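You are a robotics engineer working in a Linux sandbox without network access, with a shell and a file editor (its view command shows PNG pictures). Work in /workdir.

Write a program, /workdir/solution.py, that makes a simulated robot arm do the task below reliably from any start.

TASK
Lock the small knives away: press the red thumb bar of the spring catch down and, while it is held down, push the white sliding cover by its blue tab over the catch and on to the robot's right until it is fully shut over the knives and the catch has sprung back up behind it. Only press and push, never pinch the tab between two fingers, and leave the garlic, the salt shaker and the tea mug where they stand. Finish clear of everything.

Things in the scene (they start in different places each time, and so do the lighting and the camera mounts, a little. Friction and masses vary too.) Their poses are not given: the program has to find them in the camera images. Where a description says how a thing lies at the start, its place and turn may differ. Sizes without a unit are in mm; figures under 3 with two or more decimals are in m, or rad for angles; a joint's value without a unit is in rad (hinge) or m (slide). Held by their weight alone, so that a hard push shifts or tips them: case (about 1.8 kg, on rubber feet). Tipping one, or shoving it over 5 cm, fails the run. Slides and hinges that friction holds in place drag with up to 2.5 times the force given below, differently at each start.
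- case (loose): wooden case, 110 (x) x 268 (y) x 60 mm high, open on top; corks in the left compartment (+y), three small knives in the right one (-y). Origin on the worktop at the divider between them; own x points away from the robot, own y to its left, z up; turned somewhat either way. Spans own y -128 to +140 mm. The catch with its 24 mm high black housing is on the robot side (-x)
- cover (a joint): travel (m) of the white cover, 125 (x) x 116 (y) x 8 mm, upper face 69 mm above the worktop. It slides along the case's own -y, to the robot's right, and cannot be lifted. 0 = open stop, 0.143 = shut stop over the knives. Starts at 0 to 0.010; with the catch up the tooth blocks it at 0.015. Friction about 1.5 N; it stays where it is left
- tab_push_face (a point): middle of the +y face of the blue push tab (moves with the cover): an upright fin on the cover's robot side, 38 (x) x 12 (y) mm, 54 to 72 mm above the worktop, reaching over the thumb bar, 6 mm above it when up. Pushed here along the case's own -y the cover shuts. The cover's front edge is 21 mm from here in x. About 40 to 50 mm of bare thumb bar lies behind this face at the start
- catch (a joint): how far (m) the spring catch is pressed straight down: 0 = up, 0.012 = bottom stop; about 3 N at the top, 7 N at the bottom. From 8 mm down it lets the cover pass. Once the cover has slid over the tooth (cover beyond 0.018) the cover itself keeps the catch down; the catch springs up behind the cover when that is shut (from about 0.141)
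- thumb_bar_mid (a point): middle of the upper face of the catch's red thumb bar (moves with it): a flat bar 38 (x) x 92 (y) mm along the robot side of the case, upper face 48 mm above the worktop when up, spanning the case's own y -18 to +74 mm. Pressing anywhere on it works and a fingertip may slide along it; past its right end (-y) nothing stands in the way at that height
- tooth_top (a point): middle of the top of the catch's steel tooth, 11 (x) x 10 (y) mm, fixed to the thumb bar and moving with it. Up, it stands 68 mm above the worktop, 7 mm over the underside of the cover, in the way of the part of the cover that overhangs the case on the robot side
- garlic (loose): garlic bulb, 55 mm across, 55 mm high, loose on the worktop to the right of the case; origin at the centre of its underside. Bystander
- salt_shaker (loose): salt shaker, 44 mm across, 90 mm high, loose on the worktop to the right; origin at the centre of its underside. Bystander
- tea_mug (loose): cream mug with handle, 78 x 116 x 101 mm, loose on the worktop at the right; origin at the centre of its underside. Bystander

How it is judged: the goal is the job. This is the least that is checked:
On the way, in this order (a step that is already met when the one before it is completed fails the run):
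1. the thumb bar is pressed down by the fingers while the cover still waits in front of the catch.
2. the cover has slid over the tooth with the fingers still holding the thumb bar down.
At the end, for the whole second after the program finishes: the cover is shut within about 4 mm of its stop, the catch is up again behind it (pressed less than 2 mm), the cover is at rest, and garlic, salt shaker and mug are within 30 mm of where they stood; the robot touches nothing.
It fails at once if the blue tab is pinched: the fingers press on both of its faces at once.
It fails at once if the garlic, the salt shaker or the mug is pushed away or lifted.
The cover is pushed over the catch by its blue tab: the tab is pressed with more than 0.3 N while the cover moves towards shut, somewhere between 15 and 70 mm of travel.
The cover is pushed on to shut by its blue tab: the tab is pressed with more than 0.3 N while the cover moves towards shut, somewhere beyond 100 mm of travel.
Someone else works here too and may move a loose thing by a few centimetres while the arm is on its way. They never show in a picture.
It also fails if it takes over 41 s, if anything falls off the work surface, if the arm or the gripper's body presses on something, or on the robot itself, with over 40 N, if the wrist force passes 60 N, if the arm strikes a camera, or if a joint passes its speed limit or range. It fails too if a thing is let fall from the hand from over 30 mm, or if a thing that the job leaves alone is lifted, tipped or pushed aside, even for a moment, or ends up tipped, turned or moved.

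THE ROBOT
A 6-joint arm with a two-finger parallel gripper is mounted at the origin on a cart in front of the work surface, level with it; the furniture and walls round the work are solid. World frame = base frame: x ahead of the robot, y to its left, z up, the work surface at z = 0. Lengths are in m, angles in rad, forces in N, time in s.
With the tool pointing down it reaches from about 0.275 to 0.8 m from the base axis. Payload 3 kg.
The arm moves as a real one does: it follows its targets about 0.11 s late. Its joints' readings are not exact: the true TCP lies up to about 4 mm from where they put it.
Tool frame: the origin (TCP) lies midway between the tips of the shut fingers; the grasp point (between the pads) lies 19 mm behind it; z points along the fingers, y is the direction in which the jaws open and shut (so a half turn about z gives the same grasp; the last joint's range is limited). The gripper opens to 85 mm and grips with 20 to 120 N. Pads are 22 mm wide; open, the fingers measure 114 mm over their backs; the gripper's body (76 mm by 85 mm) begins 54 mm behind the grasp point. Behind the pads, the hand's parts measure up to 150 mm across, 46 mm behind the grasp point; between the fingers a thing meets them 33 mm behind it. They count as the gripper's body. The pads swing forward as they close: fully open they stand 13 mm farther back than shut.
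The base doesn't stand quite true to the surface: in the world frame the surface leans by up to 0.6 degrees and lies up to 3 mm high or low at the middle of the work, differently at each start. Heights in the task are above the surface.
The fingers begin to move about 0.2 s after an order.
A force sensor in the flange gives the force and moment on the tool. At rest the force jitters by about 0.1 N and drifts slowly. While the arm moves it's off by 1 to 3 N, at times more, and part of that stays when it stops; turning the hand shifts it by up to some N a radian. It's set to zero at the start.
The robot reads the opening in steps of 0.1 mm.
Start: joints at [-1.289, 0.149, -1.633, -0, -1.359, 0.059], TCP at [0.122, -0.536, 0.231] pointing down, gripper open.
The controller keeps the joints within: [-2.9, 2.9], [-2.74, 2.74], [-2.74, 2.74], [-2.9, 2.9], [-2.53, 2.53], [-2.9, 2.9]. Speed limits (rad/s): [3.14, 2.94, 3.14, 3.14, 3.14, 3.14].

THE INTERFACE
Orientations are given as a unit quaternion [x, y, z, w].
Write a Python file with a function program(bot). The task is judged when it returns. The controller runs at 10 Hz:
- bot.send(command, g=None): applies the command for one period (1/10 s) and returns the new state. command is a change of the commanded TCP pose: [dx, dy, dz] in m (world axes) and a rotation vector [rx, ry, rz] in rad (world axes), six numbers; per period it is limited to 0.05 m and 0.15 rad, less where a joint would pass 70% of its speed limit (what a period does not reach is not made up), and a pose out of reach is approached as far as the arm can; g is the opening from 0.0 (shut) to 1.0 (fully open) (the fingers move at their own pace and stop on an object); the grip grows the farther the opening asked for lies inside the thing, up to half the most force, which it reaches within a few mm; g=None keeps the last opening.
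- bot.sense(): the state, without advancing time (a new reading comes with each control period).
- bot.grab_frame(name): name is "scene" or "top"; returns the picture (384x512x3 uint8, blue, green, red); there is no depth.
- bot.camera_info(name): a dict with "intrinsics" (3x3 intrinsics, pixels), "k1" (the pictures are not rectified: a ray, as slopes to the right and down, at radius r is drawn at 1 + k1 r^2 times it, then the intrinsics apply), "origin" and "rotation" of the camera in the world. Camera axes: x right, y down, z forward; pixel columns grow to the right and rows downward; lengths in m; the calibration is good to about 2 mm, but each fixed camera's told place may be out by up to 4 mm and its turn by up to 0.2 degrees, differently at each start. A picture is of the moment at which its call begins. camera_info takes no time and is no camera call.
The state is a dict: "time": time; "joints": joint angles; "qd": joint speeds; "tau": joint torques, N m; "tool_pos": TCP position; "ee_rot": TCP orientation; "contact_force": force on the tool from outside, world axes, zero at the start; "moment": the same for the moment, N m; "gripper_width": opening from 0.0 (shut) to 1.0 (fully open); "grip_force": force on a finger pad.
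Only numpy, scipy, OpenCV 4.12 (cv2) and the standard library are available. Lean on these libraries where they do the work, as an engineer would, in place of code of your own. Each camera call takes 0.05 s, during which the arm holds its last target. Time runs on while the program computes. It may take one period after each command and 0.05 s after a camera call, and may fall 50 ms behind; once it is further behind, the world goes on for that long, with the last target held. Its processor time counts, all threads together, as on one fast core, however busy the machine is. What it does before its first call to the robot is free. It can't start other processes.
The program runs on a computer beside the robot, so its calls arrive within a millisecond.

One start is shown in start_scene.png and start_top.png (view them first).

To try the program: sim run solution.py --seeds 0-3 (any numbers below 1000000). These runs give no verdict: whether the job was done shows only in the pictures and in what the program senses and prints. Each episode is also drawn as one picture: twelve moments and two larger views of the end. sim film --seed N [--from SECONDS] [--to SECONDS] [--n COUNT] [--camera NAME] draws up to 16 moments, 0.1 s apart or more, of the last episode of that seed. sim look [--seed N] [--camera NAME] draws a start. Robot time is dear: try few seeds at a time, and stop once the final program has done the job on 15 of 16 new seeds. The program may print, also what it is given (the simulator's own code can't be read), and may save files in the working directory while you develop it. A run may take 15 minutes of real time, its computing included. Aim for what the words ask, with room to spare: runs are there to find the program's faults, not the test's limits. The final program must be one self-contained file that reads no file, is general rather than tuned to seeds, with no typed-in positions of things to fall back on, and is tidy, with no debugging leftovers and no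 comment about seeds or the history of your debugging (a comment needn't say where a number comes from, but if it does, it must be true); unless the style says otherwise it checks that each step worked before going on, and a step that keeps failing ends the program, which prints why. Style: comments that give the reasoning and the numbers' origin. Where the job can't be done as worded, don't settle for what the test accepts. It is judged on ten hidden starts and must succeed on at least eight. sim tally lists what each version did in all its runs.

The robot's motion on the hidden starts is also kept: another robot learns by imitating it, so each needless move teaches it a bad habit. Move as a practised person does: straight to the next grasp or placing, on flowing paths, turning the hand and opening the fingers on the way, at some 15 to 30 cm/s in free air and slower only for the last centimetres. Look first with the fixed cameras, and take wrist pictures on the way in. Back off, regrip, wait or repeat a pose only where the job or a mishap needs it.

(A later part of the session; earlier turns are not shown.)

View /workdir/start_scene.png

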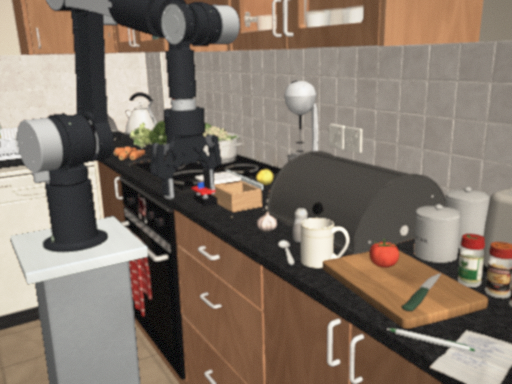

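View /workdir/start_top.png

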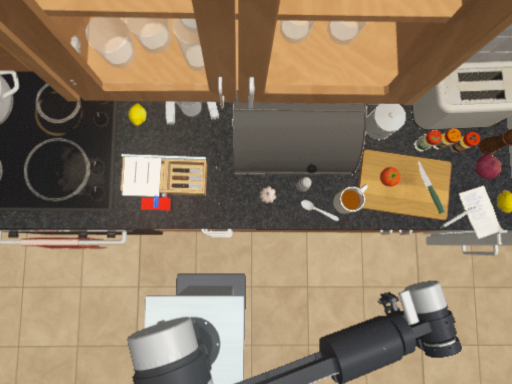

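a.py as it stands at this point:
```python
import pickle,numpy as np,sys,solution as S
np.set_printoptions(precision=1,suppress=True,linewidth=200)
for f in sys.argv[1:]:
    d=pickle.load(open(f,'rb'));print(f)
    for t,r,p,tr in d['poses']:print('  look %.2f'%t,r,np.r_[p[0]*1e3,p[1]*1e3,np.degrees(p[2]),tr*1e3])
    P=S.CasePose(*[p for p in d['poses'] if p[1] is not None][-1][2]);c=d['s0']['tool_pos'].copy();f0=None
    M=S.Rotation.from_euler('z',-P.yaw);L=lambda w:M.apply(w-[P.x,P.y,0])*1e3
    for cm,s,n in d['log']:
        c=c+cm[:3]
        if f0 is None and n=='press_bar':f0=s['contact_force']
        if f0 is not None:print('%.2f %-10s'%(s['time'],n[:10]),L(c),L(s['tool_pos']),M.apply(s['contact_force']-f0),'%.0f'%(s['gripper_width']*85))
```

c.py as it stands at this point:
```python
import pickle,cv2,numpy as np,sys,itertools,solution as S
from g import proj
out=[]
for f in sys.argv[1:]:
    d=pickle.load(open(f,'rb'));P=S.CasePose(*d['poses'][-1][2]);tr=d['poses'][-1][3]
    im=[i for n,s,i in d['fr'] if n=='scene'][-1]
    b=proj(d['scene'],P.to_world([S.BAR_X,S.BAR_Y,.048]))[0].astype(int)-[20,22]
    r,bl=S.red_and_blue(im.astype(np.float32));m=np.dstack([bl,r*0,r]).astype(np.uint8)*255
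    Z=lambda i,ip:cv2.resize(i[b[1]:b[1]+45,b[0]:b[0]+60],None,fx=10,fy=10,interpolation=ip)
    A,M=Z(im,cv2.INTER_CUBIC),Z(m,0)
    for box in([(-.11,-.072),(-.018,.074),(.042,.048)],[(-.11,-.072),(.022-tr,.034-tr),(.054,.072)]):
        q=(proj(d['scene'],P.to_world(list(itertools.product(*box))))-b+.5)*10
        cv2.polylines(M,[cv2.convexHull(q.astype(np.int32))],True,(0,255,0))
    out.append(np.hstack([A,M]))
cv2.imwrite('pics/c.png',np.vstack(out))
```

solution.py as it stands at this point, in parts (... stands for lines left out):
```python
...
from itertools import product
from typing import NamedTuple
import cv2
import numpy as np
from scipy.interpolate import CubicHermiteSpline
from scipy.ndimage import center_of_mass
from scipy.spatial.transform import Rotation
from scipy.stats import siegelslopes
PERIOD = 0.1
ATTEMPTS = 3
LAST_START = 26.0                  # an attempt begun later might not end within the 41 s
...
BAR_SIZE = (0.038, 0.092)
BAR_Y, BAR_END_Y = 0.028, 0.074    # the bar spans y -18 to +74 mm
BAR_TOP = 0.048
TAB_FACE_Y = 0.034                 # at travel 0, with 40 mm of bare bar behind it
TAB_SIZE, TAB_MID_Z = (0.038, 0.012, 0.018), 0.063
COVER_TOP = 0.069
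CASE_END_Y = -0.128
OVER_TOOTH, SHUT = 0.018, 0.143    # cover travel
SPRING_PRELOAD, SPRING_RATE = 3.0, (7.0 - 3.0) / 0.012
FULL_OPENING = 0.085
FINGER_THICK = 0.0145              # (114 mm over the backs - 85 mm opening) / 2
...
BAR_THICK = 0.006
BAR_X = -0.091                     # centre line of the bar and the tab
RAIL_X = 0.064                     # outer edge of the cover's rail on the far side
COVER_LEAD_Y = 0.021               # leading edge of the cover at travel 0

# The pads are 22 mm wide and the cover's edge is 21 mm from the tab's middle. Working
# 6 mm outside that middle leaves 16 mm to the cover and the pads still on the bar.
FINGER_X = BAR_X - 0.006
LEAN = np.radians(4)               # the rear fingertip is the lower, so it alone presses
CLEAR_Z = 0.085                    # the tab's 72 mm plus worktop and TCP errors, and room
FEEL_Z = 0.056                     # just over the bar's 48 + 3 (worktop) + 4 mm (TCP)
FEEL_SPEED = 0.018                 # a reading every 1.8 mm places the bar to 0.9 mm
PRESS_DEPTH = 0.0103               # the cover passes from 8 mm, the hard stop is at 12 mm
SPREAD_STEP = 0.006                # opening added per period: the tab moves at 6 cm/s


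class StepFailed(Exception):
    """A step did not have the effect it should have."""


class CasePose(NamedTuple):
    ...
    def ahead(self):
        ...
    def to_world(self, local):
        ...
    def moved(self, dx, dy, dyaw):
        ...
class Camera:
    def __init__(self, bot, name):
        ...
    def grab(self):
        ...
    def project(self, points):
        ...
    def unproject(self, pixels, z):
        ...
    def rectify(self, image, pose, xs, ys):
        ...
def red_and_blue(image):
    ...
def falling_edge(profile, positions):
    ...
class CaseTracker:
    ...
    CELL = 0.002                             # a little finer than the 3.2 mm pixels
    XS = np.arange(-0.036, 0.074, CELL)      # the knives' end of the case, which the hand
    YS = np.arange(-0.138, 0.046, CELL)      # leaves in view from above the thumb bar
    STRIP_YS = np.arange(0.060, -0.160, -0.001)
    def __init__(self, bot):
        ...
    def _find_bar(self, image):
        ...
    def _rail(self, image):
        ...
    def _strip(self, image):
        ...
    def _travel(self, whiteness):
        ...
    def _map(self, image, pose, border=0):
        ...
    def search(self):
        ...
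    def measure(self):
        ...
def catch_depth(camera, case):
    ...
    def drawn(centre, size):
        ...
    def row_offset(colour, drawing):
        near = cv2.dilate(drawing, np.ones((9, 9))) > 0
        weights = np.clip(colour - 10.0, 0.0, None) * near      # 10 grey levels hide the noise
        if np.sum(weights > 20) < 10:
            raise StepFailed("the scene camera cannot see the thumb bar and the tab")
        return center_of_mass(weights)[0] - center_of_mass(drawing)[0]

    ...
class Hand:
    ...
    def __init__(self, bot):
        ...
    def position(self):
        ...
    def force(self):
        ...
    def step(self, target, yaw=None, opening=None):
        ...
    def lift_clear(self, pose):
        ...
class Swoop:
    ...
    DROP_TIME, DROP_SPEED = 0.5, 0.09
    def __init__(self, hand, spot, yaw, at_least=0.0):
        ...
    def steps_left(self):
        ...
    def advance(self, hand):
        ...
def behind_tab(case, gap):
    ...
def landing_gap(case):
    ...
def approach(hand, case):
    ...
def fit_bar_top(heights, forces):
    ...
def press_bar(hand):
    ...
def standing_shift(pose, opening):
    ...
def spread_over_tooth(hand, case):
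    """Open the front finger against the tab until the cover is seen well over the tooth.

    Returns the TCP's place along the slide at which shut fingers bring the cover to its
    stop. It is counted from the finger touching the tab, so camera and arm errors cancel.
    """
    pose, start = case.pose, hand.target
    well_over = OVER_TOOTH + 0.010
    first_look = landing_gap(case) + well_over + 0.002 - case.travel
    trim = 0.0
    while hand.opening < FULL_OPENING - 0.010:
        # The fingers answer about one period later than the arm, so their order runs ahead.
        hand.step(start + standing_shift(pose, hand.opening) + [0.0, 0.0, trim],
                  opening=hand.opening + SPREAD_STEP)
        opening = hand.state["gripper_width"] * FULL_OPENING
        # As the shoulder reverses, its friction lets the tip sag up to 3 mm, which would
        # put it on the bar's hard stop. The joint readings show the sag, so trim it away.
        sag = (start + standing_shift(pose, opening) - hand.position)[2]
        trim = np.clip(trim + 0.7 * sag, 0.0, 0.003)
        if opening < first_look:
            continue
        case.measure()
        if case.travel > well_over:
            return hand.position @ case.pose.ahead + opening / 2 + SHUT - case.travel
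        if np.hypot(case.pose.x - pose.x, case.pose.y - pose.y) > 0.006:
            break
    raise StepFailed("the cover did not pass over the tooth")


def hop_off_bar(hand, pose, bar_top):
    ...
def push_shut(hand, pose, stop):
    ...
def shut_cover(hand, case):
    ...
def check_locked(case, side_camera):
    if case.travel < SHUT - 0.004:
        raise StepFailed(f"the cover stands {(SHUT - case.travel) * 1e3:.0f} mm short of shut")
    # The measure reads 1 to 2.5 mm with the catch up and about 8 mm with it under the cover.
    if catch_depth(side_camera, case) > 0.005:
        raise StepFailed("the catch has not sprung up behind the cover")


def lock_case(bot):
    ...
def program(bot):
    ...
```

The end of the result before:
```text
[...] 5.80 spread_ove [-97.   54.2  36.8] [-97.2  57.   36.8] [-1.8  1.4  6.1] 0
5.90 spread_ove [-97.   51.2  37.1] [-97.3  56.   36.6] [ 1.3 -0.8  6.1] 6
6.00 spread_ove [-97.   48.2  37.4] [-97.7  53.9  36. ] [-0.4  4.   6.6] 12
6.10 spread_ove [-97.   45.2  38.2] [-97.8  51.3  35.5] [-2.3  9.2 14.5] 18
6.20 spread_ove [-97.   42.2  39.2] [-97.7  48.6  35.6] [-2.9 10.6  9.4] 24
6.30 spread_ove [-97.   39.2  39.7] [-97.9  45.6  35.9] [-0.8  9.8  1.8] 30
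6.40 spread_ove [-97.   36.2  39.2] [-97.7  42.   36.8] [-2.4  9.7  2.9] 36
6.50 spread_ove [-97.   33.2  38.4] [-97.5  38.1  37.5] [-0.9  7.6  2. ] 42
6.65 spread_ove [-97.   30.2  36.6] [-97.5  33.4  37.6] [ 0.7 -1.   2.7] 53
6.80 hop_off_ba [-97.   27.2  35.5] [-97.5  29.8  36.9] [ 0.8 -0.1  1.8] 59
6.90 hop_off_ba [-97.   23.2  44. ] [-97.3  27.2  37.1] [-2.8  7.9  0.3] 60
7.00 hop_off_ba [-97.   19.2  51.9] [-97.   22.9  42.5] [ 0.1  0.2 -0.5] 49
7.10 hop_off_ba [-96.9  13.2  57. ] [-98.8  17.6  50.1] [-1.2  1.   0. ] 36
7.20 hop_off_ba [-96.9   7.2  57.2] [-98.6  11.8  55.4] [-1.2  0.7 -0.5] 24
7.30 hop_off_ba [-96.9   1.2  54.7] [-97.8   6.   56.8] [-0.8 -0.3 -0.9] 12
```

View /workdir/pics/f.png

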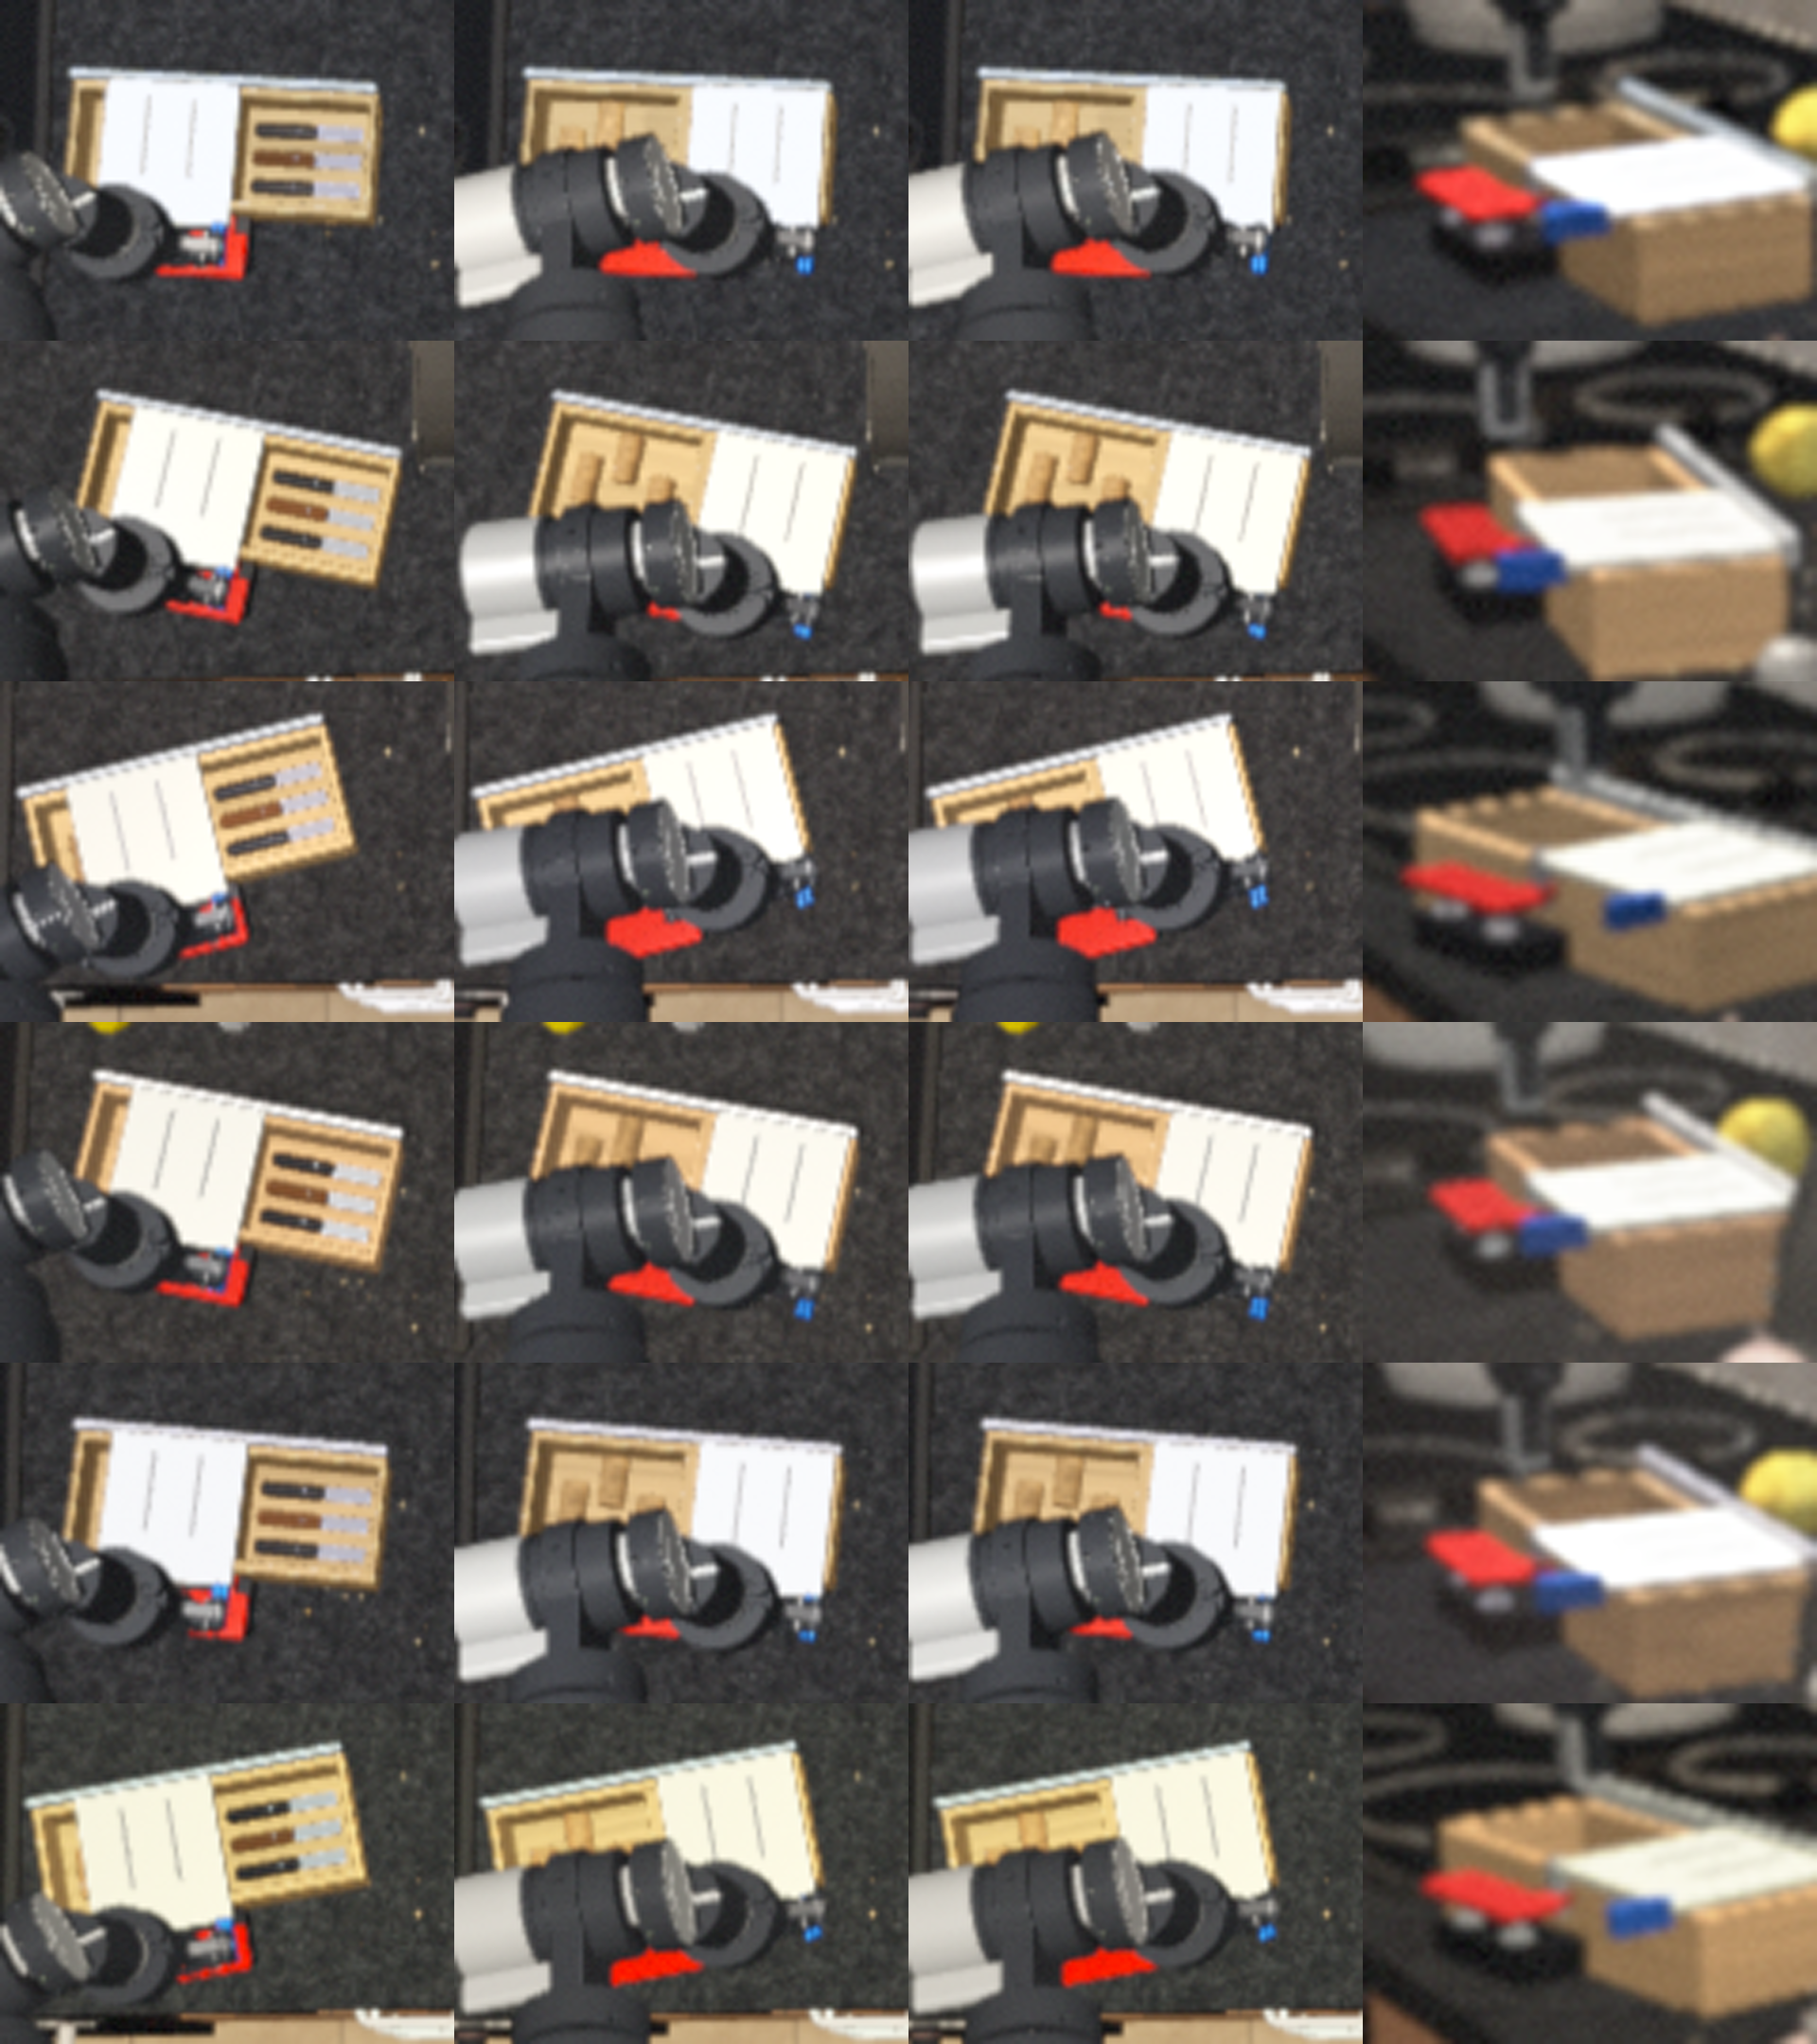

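```bash
cd /workdir; python3 - <<'E'
s=open('/workdir/solution.py').read()
def rep(a,b):
    global s
    assert a in s,a
    s=s.replace(a,b)
a=s.index("    trim = 0.0");b=s.index("        if opening < first_look")
s=s[:a]+'''    while hand.opening < FULL_OPENING - 0.010:
        # The fingers answer about one period later than the arm, so their order runs ahead.
        hand.step(start + standing_shift(pose, hand.opening), opening=hand.opening + SPREAD_STEP)
        opening = hand.state["gripper_width"] * FULL_OPENING
'''+s[b:]
a=s.index("FEEL_SPEED = ");b=s.index("SPREAD_STEP = ")
s=s[:a]+'''FEEL_SPEED = 0.015                 # a reading every 1.5 mm places the bar to 0.75 mm
# The cover passes from 8 mm down and the hard stop is at 12 mm. Joint friction lets the
# tip sag by up to 3 mm more once the hand goes sideways, so aim short of the middle.
PRESS_DEPTH = 0.0097
'''+s[b:]
rep('''reads 1 to 2.5 mm with the catch up and about 8 mm with it under the cover.
    if catch_depth(side_camera, case) > 0.005:''','''reads up to 4 mm with the catch up and about 8 mm with it under the cover.
    if catch_depth(side_camera, case) > 0.0055:''')
open('/workdir/solution.py','w').write(s)
E
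rm d/r_*; cat solution.py wrap.txt > dev.py; sim run dev.py --seeds 10-15 | grep -v drawn;python3 a.py d/r_* | grep -E "pkl|spread|hop.* 5[3-9]$"
```

```text
seed 10: ran (11.5 s)
  peaks (forces smoothed over 0.04 s; joint_speed as a share of its limit): {'wrist_N': 14.29, 'joint_speed': 0.27}
  printed:
    The cover is shut and the catch is up.
    d/r_30805.pkl 10.1 catch [2.5] slip/yaw/travel [(0.0, -0.0, 27.8), (0.0, -0.0, 37.1), (0.2, 0.1, 144.6)]
seed 11: ran (12.05 s)
  peaks (forces smoothed over 0.04 s; joint_speed as a share of its limit): {'wrist_N': 17.41, 'joint_speed': 0.26}
  printed:
    The cover is shut and the catch is up.
    d/r_28279.pkl 10.65 catch [0.7] slip/yaw/travel [(0.0, -0.0, 29.5), (1.6, 0.4, 141.8)]
seed 12: ran (11.8 s)
  peaks (forces smoothed over 0.04 s; joint_speed as a share of its limit): {'wrist_N': 11.1, 'joint_speed': 0.27}
  printed:
    The cover is shut and the catch is up.
    d/r_28310.pkl 10.4 catch [4.3] slip/yaw/travel [(0.1, -0.0, 27.6), (0.1, -0.0, 38.1), (0.1, 0.1, 144.4)]
seed 13: ran (11.6 s)
  peaks (forces smoothed over 0.04 s; joint_speed as a share of its limit): {'wrist_N': 17.55, 'joint_speed': 0.26}; upsets: ['case was moved 32 mm at 2.6 s']
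  printed:
    The cover is shut and the catch is up.
    d/r_31882.pkl 10.2 catch [1.7] slip/yaw/travel [(0.6, -0.1, 23.8), (0.6, -0.1, 33.4), (0.5, -0.1, 144.6)]
seed 14: ran (11.6 s)
  peaks (forces smoothed over 0.04 s; joint_speed as a share of its limit): {'wrist_N': 14.79, 'joint_speed': 0.28}
  printed:
    The cover is shut and the catch is up.
    d/r_27982.pkl 10.2 catch [3.1] slip/yaw/travel [(0.1, 0.0, 27.9), (0.1, 0.0, 37.8), (0.2, 0.0, 144.2)]
seed 15: ran (11.9 s)
  peaks (forces smoothed over 0.04 s; joint_speed as a share of its limit): {'wrist_N': 14.38, 'joint_speed': 0.27}
  printed:
    The cover is shut and the catch is up.
    d/r_28630.pkl 10.5 catch [0.8] slip/yaw/travel [(0.1, -0.0, 27.7), (0.1, -0.0, 36.4), (2.4, 0.4, 144.2)]
6 run
d/r_27982.pkl
5.90 spread_ove [-97.   55.6  35.6] [-97.   55.4  36.3] [-1.5  0.1  3.8] -0
6.00 spread_ove [-97.   52.6  36. ] [-97.   55.3  36.2] [-1.8 -0.1  4.3] -0
6.10 spread_ove [-97.   49.6  36.3] [-96.9  54.5  36.3] [-0.4 -1.3  4.4] 6
6.20 spread_ove [-97.   46.6  36.5] [-97.   52.4  36.3] [0.6 4.9 4.3] 12
6.30 spread_ove [-97.   43.6  36.4] [-97.1  49.7  36.2] [-1.4  5.9  4.4] 18
6.40 spread_ove [-97.   40.6  36.2] [-97.1  46.9  36.2] [-0.5  8.3  4.2] 24
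6.50 spread_ove [-97.   37.6  35.9] [-97.2  43.8  36.2] [0.2 8.8 0.9] 30
6.60 spread_ove [-97.   34.6  35.4] [-97.2  40.   36. ] [0.7 8.5 4.8] 36
6.70 spread_ove [-97.   31.6  34.7] [-97.3  36.2  35.3] [2.7 9.7 7.4] 42
6.85 spread_ove [-97.   28.6  33.8] [-97.8  31.8  34.2] [ 1.2 -2.   1. ] 53
7.00 hop_off_ba [-97.   25.6  32.7] [-98.2  28.4  33.3] [ 0.1 -1.6  2.3] 59
d/r_28279.pkl
6.50 spread_ove [-97.   58.5  32.6] [-96.9  58.3  33.3] [-2.  -0.1  5.4] -0
6.60 spread_ove [-97.   55.5  33.1] [-97.   58.2  33. ] [-0.2  1.2  5.9] 0
6.70 spread_ove [-97.   52.5  33.3] [-97.8  56.8  31.8] [ 5.8 -0.4  5.2] 6
6.80 spread_ove [-97.   49.5  33.5] [-98.6  55.   30.6] [ 3.8  1.9 17.7] 12
6.90 spread_ove [-97.   46.5  33.4] [-98.6  52.3  30.7] [ 1.9  4.7 17.4] 18
7.00 spread_ove [-97.   43.5  33.3] [-98.7  49.4  30.7] [ 0.8  6.4 16.3] 24
7.10 spread_ove [-97.   40.5  32.9] [-98.7  46.5  30.5] [-0.3  5.8 17.4] 30
7.20 spread_ove [-97.   37.5  32.4] [-98.7  43.6  30.1] [-1.2  6.9 18.3] 36
7.30 spread_ove [-97.   34.5  31.7] [-98.8  40.8  29.6] [-1.3  6.8 19.1] 42
7.45 hop_off_ba [-97.   31.5  30.8] [-99.   37.1  28.6] [ 3.3 -4.4  6.3] 53
7.55 hop_off_ba [-97.   28.1  39.3] [-98.9  35.3  28.9] [-2.3  5.7  3.5] 54
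d/r_28310.pkl
6.10 spread_ove [-97.   56.9  37. ] [-96.9  56.7  37.8] [-1.2  0.8  6.2] 0
6.20 spread_ove [-97.   53.9  37.5] [-97.   56.6  37.5] [0.  1.5 6.2] 0
6.30 spread_ove [-97.   50.9  37.8] [-97.8  55.2  36.4] [ 5.6 -1.   6. ] 6
6.40 spread_ove [-97.   47.9  37.9] [-98.8  53.2  35. ] [5.1 3.4 6. ] 12
6.50 spread_ove [-97.   44.9  37.9] [-99.   50.6  34.6] [ 1.1  6.4 10.3] 18
6.60 spread_ove [-97.   41.9  37.7] [-99.1  47.9  34.7] [1.2 8.2 7.6] 24
6.70 spread_ove [-97.   38.9  37.3] [-99.2  45.   34.5] [-0.3 10.4  8.6] 30
6.80 spread_ove [-97.   35.9  36.8] [-99.2  41.8  34.4] [0.7 9.1 5.2] 36
6.90 spread_ove [-97.   32.9  36.1] [-99.1  37.9  34.5] [-1.6  8.5  3.9] 42
7.05 spread_ove [-97.   29.9  35.2] [-98.8  33.   34.7] [ 0.5 -3.1  4. ] 53
7.20 hop_off_ba [-97.   26.9  34.2] [-98.   29.6  34.7] [-0.4 -3.5  4.8] 59
d/r_28630.pkl
6.10 spread_ove [-97.   55.8  37.1] [-96.9  55.6  37.8] [-3.5  0.5  5.3] 0
6.20 spread_ove [-97.   52.8  37.5] [-97.   55.5  37.4] [-1.9  2.2  6.2] 0
6.30 spread_ove [-97.   49.8  37.8] [-97.8  53.9  36.2] [4.7 0.2 7.1] 6
6.40 spread_ove [-97.   46.8  38. ] [-98.9  51.9  34.7] [ 4.4  4.2 12.8] 12
6.50 spread_ove [-97.   43.8  37.9] [-98.9  49.2  34.8] [-0.1  5.4 13.8] 18
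6.60 spread_ove [-97.   40.8  37.7] [-99.   46.6  34.9] [ 0.1  7.8 10.7] 24
6.70 spread_ove [-97.   37.8  37.4] [-99.1  43.8  34.6] [-0.5  9.3 12.5] 30
6.80 spread_ove [-97.   34.8  36.9] [-99.1  41.   34.3] [-1.9 10.7 12.4] 36
6.90 spread_ove [-97.   31.8  36.2] [-99.2  38.2  33.8] [-2.6 11.5 14.6] 42
7.05 spread_ove [-97.   28.8  35.3] [-99.4  34.5  32.8] [ 1.5 -2.5  4.9] 53
7.20 hop_off_ba [-97.   25.8  34.2] [-99.4  31.3  32.2] [ 2.2 -2.9  4. ] 59
d/r_30805.pkl
5.80 spread_ove [-97.   56.   40.1] [-97.   55.9  40.7] [-3.3  2.5  6. ] 0
5.90 spread_ove [-97.   53.   40.5] [-97.1  55.8  40.5] [-1.5  4.2  6.1] 0
6.00 spread_ove [-97.   50.   40.8] [-97.7  54.2  39.5] [6.5 0.3 6.7] 6
6.10 spread_ove [-97.   47.   40.9] [-98.5  52.2  38. ] [6.  3.2 6.4] 12
6.20 spread_ove [-97.   44.   40.9] [-98.5  49.5  37.9] [ 0.4  5.5 13.9] 18
6.30 spread_ove [-97.   41.   40.7] [-98.6  46.7  38. ] [ 1.6  7.7 10.5] 24
6.40 spread_ove [-97.   38.   40.4] [-98.7  43.9  37.7] [ 0.6 10.  12.6] 30
6.50 spread_ove [-97.   35.   39.9] [-98.8  41.1  37.4] [-0.3 10.5 14.1] 36
6.60 spread_ove [-97.   32.   39.2] [-98.9  38.3  36.9] [-0.8 11.3 15. ] 42
6.75 spread_ove [-97.   29.   38.3] [-99.1  34.5  35.9] [ 2.5 -3.2  6.1] 53
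6.90 hop_off_ba [-97.   26.   37.2] [-99.3  32.   35. ] [ 2.7 -3.7  6.2] 59
d/r_31882.pkl
5.90 spread_ove [-97.   58.2  38.6] [-97.   58.   39.3] [-1.7  1.2  6. ] 0
6.00 spread_ove [-97.   55.2  39.1] [-97.1  58.   39.1] [-0.   2.   5.9] 0
6.10 spread_ove [-97.   52.2  39.4] [-97.5  56.8  38.4] [ 5.8 -2.6  6.2] 6
6.20 spread_ove [-97.   49.2  39.5] [-98.2  55.   37.4] [4.4 3.8 6.9] 12
6.30 spread_ove [-97.   46.2  39.5] [-98.5  52.4  36.5] [3.6 7.5 8.6] 18
6.40 spread_ove [-97.   43.2  39.3] [-98.6  49.7  36.4] [2.7 8.9 9.5] 24
6.50 spread_ove [-97.   40.2  38.9] [-98.7  46.9  36.3] [ 1.7 10.   8.8] 30
6.60 spread_ove [-97.   37.2  38.4] [-98.7  44.   35.9] [ 0.6 10.2  9.4] 36
6.70 spread_ove [-97.   34.2  37.7] [-98.7  41.   35.4] [-0.3 10.9  9.7] 42
6.85 spread_ove [-97.   31.2  36.8] [-98.9  37.3  34.5] [ 1.7 -4.6  5.6] 53
7.00 hop_off_ba [-97.   28.2  35.8] [-99.1  34.5  33.6] [ 2.8 -3.9  5.5] 59
```

```bash
cd /workdir; python3 c.py d/r_28310.pkl d/r_27982.pkl d/r_28630.pkl; cat > t3.py <<'E'
import pickle,glob,numpy as np
src=open('solution.py').read()
D=[pickle.load(open(f,'rb')) for f in sorted(glob.glob('d/r_*'))]
for name,reps in dict(base=[],
  half=[("np.clip(colour - 10.0, 0.0, None) * near","np.clip(colour - .3*colour[near].max(), 0.0, None) * near")],
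  sat=[("np.clip(colour - 10.0, 0.0, None) * near","np.clip(colour - .25*colour[near].max(), 0.0, .4*colour[near].max()) * near"),("weights > 20","weights > 5")],
  sat2=[("np.clip(colour - 10.0, 0.0, None) * near","np.clip(colour - .2*colour[near].max(), 0.0, .3*colour[near].max()) * near"),("weights > 20","weights > 5")],
  ).items():
  s=src
  for a,b in reps:s=s.replace(a,b)
  S={};exec(s,S);o=[]
  for d in D:
    im=[i for n,s,i in d['fr'] if n=='scene'][-1]
    class B:
        def camera_info(s,n):return d[n]
        def grab_frame(s,n):return im
    p=d['poses'][-1]
    class C:pose=S['CasePose'](*p[2]);travel=p[3]
    o.append(1e3*S['catch_depth'](S['Camera'](B(),'scene'),C))
  print(name,np.round(o,1))
E
python3 t3.py
```

View /workdir/pics/c.png

```text
base [3.1 0.7 4.3 0.8 2.5 1.7]
half [3.3 0.8 5.4 1.5 2.8 2. ]
sat [3.  0.5 4.  0.9 2.3 1.4]
sat2 [3.  0.5 3.3 0.5 2.  1.3]
```

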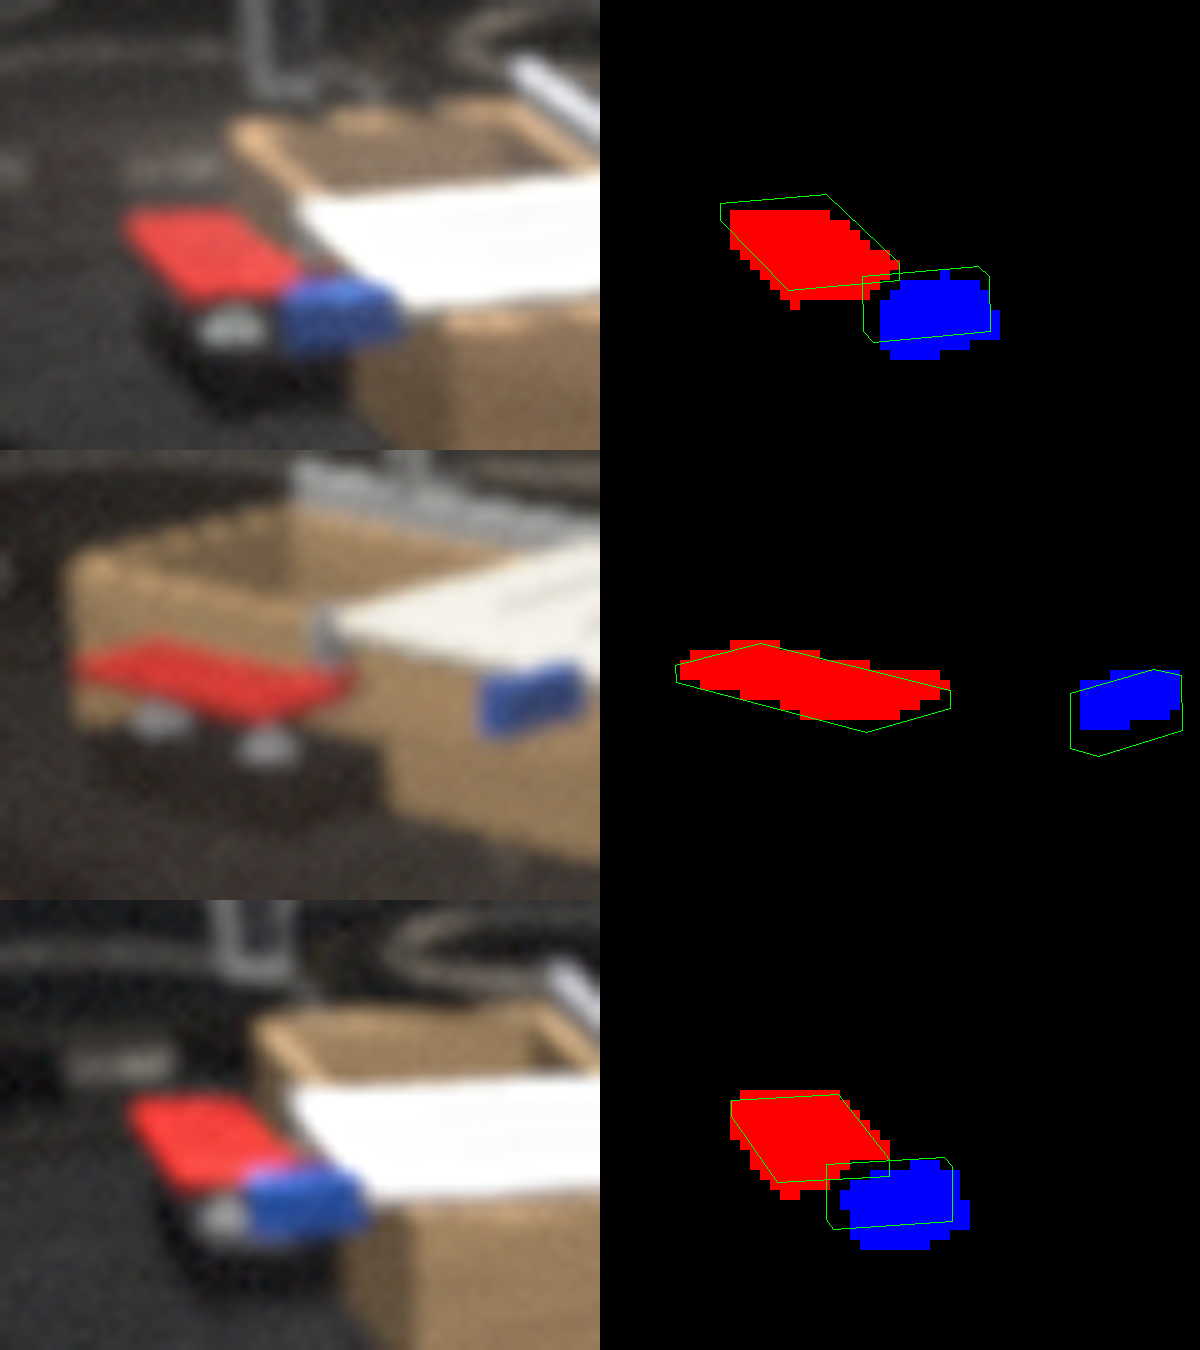

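```bash
cd /workdir; python3 - <<'E'
s=open('/workdir/solution.py').read()
def rep(a,b):
    global s
    assert a in s,a
    s=s.replace(a,b)
rep('''        weights = np.clip(colour - 10.0, 0.0, None) * near      # 10 grey levels hide the noise
        if np.sum(weights > 20) < 10:
            raise StepFailed("the scene camera cannot see the thumb bar and the tab")
''','''        peak = colour[near].max()
        if peak < 25:                        # grey levels; noise stays well below this
            raise StepFailed("the scene camera cannot see the thumb bar and the tab")
        # Capped at half the peak, so that lit and shaded faces count alike.
        weights = np.clip(colour / peak - 0.2, 0.0, 0.3) * near
''')
rep("PRESS_DEPTH = 0.0097","PRESS_DEPTH = 0.0098")
open('/workdir/solution.py','w').write(s)
E
sed -i 's/else .0105/else .0098/; s/(.013 if/(.020 if/' fault.txt; rm d/r_*; cat solution.py fault.txt wrap.txt > dev2.py; sim run dev2.py --seeds 11-12; sed -n '1,62p;280,600p' solution.py; awk 'length>100' solution.py
```

```text
seed 11: ran (19.8 s)
  peaks (forces smoothed over 0.04 s; joint_speed as a share of its limit): {'wrist_N': 22.13, 'joint_speed': 0.26}
  printed:
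    Trying again: the cover did not pass over the tooth.
    Trying again: the cover stands 5 mm short of shut.
    The cover is shut and the catch is up.
    d/r_28279.pkl 18.4 catch [7.6 0.7 0.5] slip/yaw/travel [(5.3, -1.6, 15.1), (0.8, 0.4, 14.8), (0.8, 0.4, 32.5), (1.2, 0.4, 137.6), (1.2, 0.4, 137.6), (1.2, 0.5, 139.8)]
seed 12: ran (19.7 s)
  peaks (forces smoothed over 0.04 s; joint_speed as a share of its limit): {'wrist_N': 13.39, 'joint_speed': 0.27}
  printed:
    Trying again: the cover did not pass over the tooth.
    Trying again: the cover stands 5 mm short of shut.
    The cover is shut and the catch is up.
    d/r_28310.pkl 18.3 catch [9.1 2.5 2.4] slip/yaw/travel [(6.5, -1.7, 16.8), (0.9, 0.2, 16.7), (0.9, 0.2, 29.5), (0.9, 0.1, 137.5), (0.9, 0.1, 137.5), (0.8, 0.3, 144.8)]
seed 11 drawn, picture: /workdir/pics/film_31_11.png
seed 12 drawn, picture: /workdir/pics/film_31_12.png
2 run
"""Lock the knives away: hold the catch down and push the cover shut by its tab.

The case slips on the worktop at 6 to 10 N, about what the cover's drag and a fingertip
sliding on the pressed bar add up to. So the hand works like a thumb and a forefinger:

1. The shut fingers press the thumb bar down just behind the tab.
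2. They open while the hand advances half as fast. The rear finger stands still on the
   bar, holding both catch and case, and the front one pushes the cover over the tooth.
3. The hand rises off the bar and the fingers shut again, just behind the tab.
4. They push the cover to its stop on a falling line, so that their friction on the tab
   presses the case onto its feet.

Both fingers stay on the tab's +y side throughout, so it cannot be pinched.

Case frame: x away from the robot, y to its left, z above the worktop, origin at the
divider. Units are m, rad, N and s.
"""
from itertools import product
from typing import NamedTuple

import cv2
import numpy as np
from scipy.interpolate import CubicHermiteSpline
from scipy.ndimage import center_of_mass
from scipy.spatial.transform import Rotation
from scipy.stats import siegelslopes

PERIOD = 0.1
ATTEMPTS = 3
LAST_START = 26.0                  # an attempt begun later might not end within the 41 s

# Figures from the task description.
BAR_SIZE = (0.038, 0.092)
BAR_Y, BAR_END_Y = 0.028, 0.074    # the bar spans y -18 to +74 mm
BAR_TOP = 0.048
TAB_FACE_Y = 0.034                 # at travel 0, with 40 mm of bare bar behind it
TAB_SIZE, TAB_MID_Z = (0.038, 0.012, 0.018), 0.063
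COVER_TOP = 0.069
CASE_END_Y = -0.128
OVER_TOOTH, SHUT = 0.018, 0.143    # cover travel
SPRING_PRELOAD, SPRING_RATE = 3.0, (7.0 - 3.0) / 0.012
FULL_OPENING = 0.085
FINGER_THICK = 0.0145              # (114 mm over the backs - 85 mm opening) / 2

# Figures read off the cameras' pictures.
BAR_THICK = 0.006
BAR_X = -0.091                     # centre line of the bar and the tab
RAIL_X = 0.064                     # outer edge of the cover's rail on the far side
COVER_LEAD_Y = 0.021               # leading edge of the cover at travel 0

# The pads are 22 mm wide and the cover's edge is 21 mm from the tab's middle. Working
# 6 mm outside that middle leaves 16 mm to the cover and the pads still on the bar.
FINGER_X = BAR_X - 0.006
LEAN = np.radians(4)               # the rear fingertip is the lower, so it alone presses
CLEAR_Z = 0.085                    # the tab's 72 mm plus worktop and TCP errors, and room
FEEL_Z = 0.056                     # just over the bar's 48 + 3 (worktop) + 4 mm (TCP)
FEEL_SPEED = 0.015                 # a reading every 1.5 mm places the bar to 0.75 mm
# The cover passes from 8 mm down and the hard stop is at 12 mm. Joint friction lets the
# tip sag by up to 3 mm more once the hand goes sideways, so aim short of the middle.
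PRESS_DEPTH = 0.0098
SPREAD_STEP = 0.006                # opening added per period: the tab moves at 6 cm/s


    def row_offset(colour, drawing):
        near = cv2.dilate(drawing, np.ones((9, 9))) > 0
        peak = colour[near].max()
        if peak < 25:                        # grey levels; noise stays well below this
            raise StepFailed("the scene camera cannot see the thumb bar and the tab")
        # Capped at half the peak, so that lit and shaded faces count alike.
        weights = np.clip(colour / peak - 0.2, 0.0, 0.3) * near
        return center_of_mass(weights)[0] - center_of_mass(drawing)[0]

    tab = drawn([BAR_X, TAB_FACE_Y - case.travel - TAB_SIZE[1] / 2, TAB_MID_Z], TAB_SIZE)
    bar = drawn([BAR_X, BAR_Y, BAR_TOP - BAR_THICK / 2], (*BAR_SIZE, BAR_THICK))
    blue, green, red = cv2.split(image)
    # Plain differences mix in proportion at blurred edges; wood is 1.25 times redder than green.
    sag = row_offset(red - 1.25 * green, cv2.subtract(bar, tab)) - row_offset(blue - green, tab)
    return 0.01 * sag / (lower[1] - middle[1])


# ------------------------------------------------------------------------------ moving

class Hand:
    """The gripper, pointing down but for LEAN, commanded by position, yaw and opening."""

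    def __init__(self, bot):
        self.bot = bot
        self.state = bot.sense()
        self.target, self.velocity = self.position, np.zeros(3)
        self.attitude = Rotation.from_quat(self.state["ee_rot"])
        tool_x = self.attitude.apply([1, 0, 0])
        self.yaw, self.yaw_rate = np.arctan2(tool_x[1], tool_x[0]), 0.0
        self.lean, self.opening = 0.0, 0.0

    @property
    def position(self):
        return np.array(self.state["tool_pos"], float)

    @property
    def force(self):
        return np.array(self.state["contact_force"], float)

    def step(self, target, yaw=None, opening=None):
        """One period. At the case's yaw the jaws open along the cover's slide."""
        yaw = self.yaw if yaw is None else yaw
        self.opening = self.opening if opening is None else opening
        self.lean = min(self.lean + 0.004, LEAN)      # eased in over the first 2 s
        attitude = Rotation.from_euler("xz", [np.pi - self.lean, yaw])
        shift, turn = target - self.target, (attitude * self.attitude.inv()).as_rotvec()
        self.state = self.bot.send(np.r_[shift, turn], self.opening / FULL_OPENING)
        self.velocity, self.yaw_rate = shift / PERIOD, (yaw - self.yaw) / PERIOD
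        self.target, self.yaw, self.attitude = np.array(target), yaw, attitude

    def lift_clear(self, pose):
        """Ease off the tab and rise in one arc, until the scene camera sees under the tips.

        The base joint's friction swallows the first 8 mm of a reversal, so the order goes
        16 mm back, and most of that before the rise begins.
        """
        start, steps = self.target, 9
        rise = np.array([0.0, 0.0, 0.13 - start[2]])
        for u in np.arange(1, steps + 1) / steps:
            back = 0.016 * (1 - (1 - u) ** 6)
            self.step(start - back * pose.ahead + u**3 * (4 - 3 * u) * rise)


class Swoop:
    """One smooth path from the hand's present motion down to a spot behind the tab.

    Sideways motion ends at CLEAR_Z, and the descent carries on from there, slowing to
    FEEL_SPEED at FEEL_Z.
    """

    DROP_TIME, DROP_SPEED = 0.5, 0.09

    def __init__(self, hand, spot, yaw, at_least=0.0):
        # A cubic peaks at 1.5 times its mean speed, 0.3 m/s; short moves take up to 0.8 s.
        distance = np.linalg.norm(spot[:2] - hand.target[:2])
        glide = max(at_least, distance / 0.2, min(0.8, 0.3 + distance / 0.06))
        self.glide = np.ceil(glide / PERIOD - 1e-6) * PERIOD
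        self.spot, self.clock = spot, 0.0
        self.across = CubicHermiteSpline(
            [0, self.glide], [np.r_[hand.target[:2], hand.yaw], np.r_[spot[:2], yaw]],
            [np.r_[hand.velocity[:2], hand.yaw_rate], np.zeros(3)])
        entry = np.clip(2 * (hand.target[2] - CLEAR_Z) / self.glide, 0.0, self.DROP_SPEED)
        self.height = CubicHermiteSpline(
            [0, self.glide, self.glide + self.DROP_TIME], [hand.target[2], CLEAR_Z, FEEL_Z],
            [hand.velocity[2], -entry, -FEEL_SPEED])

    @property
    def steps_left(self):
        return round((self.glide + self.DROP_TIME - self.clock) / PERIOD)

    def advance(self, hand):
        self.clock += PERIOD
        x, y, yaw = self.across(min(self.clock, self.glide))
        hand.step(np.array([x, y, self.height(self.clock)]), yaw, opening=0.0)


def behind_tab(case, gap):
    """Where the shut fingers stand with this gap to the tab."""
    return case.pose.to_world([FINGER_X, TAB_FACE_Y - case.travel + FINGER_THICK + gap, 0.0])


def landing_gap(case):
    """Shares the bare bar evenly between the gap to the tab and the rear pad's foothold."""
    return (BAR_END_Y - 0.004 - (TAB_FACE_Y - case.travel + FINGER_THICK)) / 2


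def approach(hand, case):
    """Swoop down behind the tab, bending the path if someone moves the case meanwhile."""
    looks = (14, 10, 7, 4, 0)      # periods before the end; each look holds the arm 0.05 s
    gap = landing_gap(case)
    path = Swoop(hand, behind_tab(case, gap), case.pose.yaw)
    while path.steps_left > 0:
        path.advance(hand)
        if path.steps_left not in looks:
            continue
        seen = case.search()
        spot = behind_tab(case, gap)
        shift = np.linalg.norm(spot - path.spot)
        if path.clock < path.glide:
            if shift > 0.002:
                path = Swoop(hand, spot, case.pose.yaw, path.glide - path.clock)
        elif not seen or shift > 0.004:
            # Below CLEAR_Z it is too late to go sideways.
            raise StepFailed("the case was moved or hidden as the fingers came down")


def fit_bar_top(heights, forces):
    """The TCP height at which the bar was met, or None if it has not been met yet.

    The force sensor's offset is unknown, so the whole descent is matched to the spring's
    shape: nothing, a step of its preload, then its rate.
    """
    heights, forces = np.array(heights), np.array(forces)
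    tops = (heights[1:] + heights[:-1]) / 2
    depths = tops[:, None] - heights
    springs = np.where(depths > 0, SPRING_PRELOAD + SPRING_RATE * depths, 0.0)
    misfits = np.var(forces - springs, axis=1)
    return tops[np.argmin(misfits)] if misfits.min() < np.var(forces) else None


def press_bar(hand):
    """Feel for the bar and press it by PRESS_DEPTH; returns the TCP height of its top."""
    lowest = BAR_TOP - 0.008
    heights, forces = [hand.position[2]], [hand.force[2]]
    top, goal = None, lowest - PRESS_DEPTH
    while hand.target[2] > goal + 0.0002:
        hand.step(np.r_[hand.target[:2], max(goal, hand.target[2] - FEEL_SPEED * PERIOD)])
        heights.append(hand.position[2])
        forces.append(hand.force[2])
        if forces[-1] - forces[0] > 12.0:      # the spring never gives more than 7 N
            raise StepFailed("the fingers met something harder than the catch's spring")
        top = fit_bar_top(heights, forces)
        goal = max(top or lowest, lowest) - PRESS_DEPTH
    if top is None:
        raise StepFailed("the fingers did not meet the thumb bar")
    return top


def standing_shift(pose, opening):
    """How the TCP must move from shut to this opening for the rear fingertip to stay put.

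    Each pad swings on an arc. A 57 mm link that starts 6 mm inside the vertical gives the
    stated 13 mm of drawing back at full opening.
    """
    link, inset = 0.057, 0.006
    drawn_back = np.sqrt(link**2 - inset**2) - np.sqrt(link**2 - (opening / 2 - inset) ** 2)
    return opening / 2 * pose.ahead + [0.0, 0.0, opening / 2 * np.sin(LEAN) - drawn_back]


def spread_over_tooth(hand, case):
    """Open the front finger against the tab until the cover is seen well over the tooth.

    Returns the TCP's place along the slide at which shut fingers bring the cover to its
    stop. It is counted from the finger touching the tab, so camera and arm errors cancel.
    """
    pose, start = case.pose, hand.target
    well_over = OVER_TOOTH + 0.010
    first_look = landing_gap(case) + well_over + 0.002 - case.travel
    while hand.opening < FULL_OPENING - 0.010:
        # The fingers answer about one period later than the arm, so their order runs ahead.
        hand.step(start + standing_shift(pose, hand.opening), opening=hand.opening + SPREAD_STEP)
        opening = hand.state["gripper_width"] * FULL_OPENING
        if opening < first_look:
            continue
        case.measure()
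        if case.travel > well_over:
            return hand.position @ case.pose.ahead + opening / 2 + SHUT - case.travel
        if np.hypot(case.pose.x - pose.x, case.pose.y - pose.y) > 0.006:
            break
    raise StepFailed("the cover did not pass over the tooth")


def hop_off_bar(hand, pose, bar_top):
    """Rise off the bar and shut the fingers, advancing so the front one waits at the tab.

    Rubbing up the tab would lighten the case and let it slip, so the front finger falls
    4 mm behind. The hop ends going down, 8 mm over where the bar's top was.
    """
    wide, steps = hand.opening, 6
    start = hand.target + standing_shift(pose, wide) - standing_shift(pose, wide - SPREAD_STEP)
    height = CubicHermiteSpline([0, 0.7, 1], [start[2], bar_top + 0.011, bar_top + 0.008],
                                [0.04, 0.0, -0.012])
    for k in range(steps):
        u = k / (steps - 1)
        place = start + (u * wide / 2 - 0.004 * min(k / 2, 1.0)) * pose.ahead
        hand.step(np.r_[place[:2], height(u)], opening=wide * max(1 - (k + 1) / (steps - 1), 0.0))


def push_shut(hand, pose, stop):
    """Push the tab to `stop`, creeping over the last 6 mm, until the stop is felt.

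    If it is not felt within 15 mm more, the cameras decide whether the cover is shut.
    """
    speed, creep, drags = max(hand.velocity @ pose.ahead, 0.0), 0.015, []
    # Over 10 cm the tips sink under 2 cm. They are past the bar's end before they are down
    # at its level, and stay 1 cm over the 24 mm high housing.
    floor = hand.target[2] - 0.021
    while (left := stop - hand.target @ pose.ahead) > -0.015:
        braking = np.sqrt(creep**2 + 2 * 0.12 * max(left - 0.006, 0.0))
        speed = min(speed + 0.025, 0.12, braking)
        place = hand.target + speed * PERIOD * pose.ahead
        hand.step(np.r_[place[:2], max(place[2] - (0.006 + 0.08 * speed) * PERIOD, floor)])
        drags.append(-hand.force @ pose.ahead)
        # A rise of 3.5 N stands clear of the sensor's noise.
        if left < 0.006 and drags[-1] - np.median(drags[-8:]) > 3.5:
            return


def shut_cover(hand, case):
    """One try at the job, from wherever the cover stands."""
    if case.travel < OVER_TOOTH:
        approach(hand, case)
        bar_top = press_bar(hand)
        stop = spread_over_tooth(hand, case)
        hop_off_bar(hand, case.pose, bar_top)
    else:
        # An earlier try left the cover holding the catch down, so only the push remains.
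        path = Swoop(hand, behind_tab(case, 0.012), case.pose.yaw)
        while path.steps_left > 0:
            path.advance(hand)
        stop = behind_tab(case, case.travel - SHUT) @ case.pose.ahead
    push_shut(hand, case.pose, stop)


def check_locked(case, side_camera):
    if case.travel < SHUT - 0.004:
        raise StepFailed(f"the cover stands {(SHUT - case.travel) * 1e3:.0f} mm short of shut")
    # The measure reads up to 4 mm with the catch up and about 8 mm with it under the cover.
    if catch_depth(side_camera, case) > 0.0055:
        raise StepFailed("the catch has not sprung up behind the cover")


def lock_case(bot):
    case, side_camera, hand = CaseTracker(bot), Camera(bot, "scene"), Hand(bot)
    for attempt in range(1, ATTEMPTS + 1):
        try:
            try:
                shut_cover(hand, case)
            finally:
                hand.lift_clear(case.pose)
            case.measure()
            check_locked(case, side_camera)
            return
        except StepFailed as why:
            if attempt == ATTEMPTS or hand.state["time"] > LAST_START:
                raise
            print(f"Trying again: {why}.")
            if case.travel < OVER_TOOTH:
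                case.search()
            case.measure()


def program(bot):
    try:
        lock_case(bot)
        print("The cover is shut and the catch is up.")
    except StepFailed as why:
        print(f"Stopped: {why}.")
```

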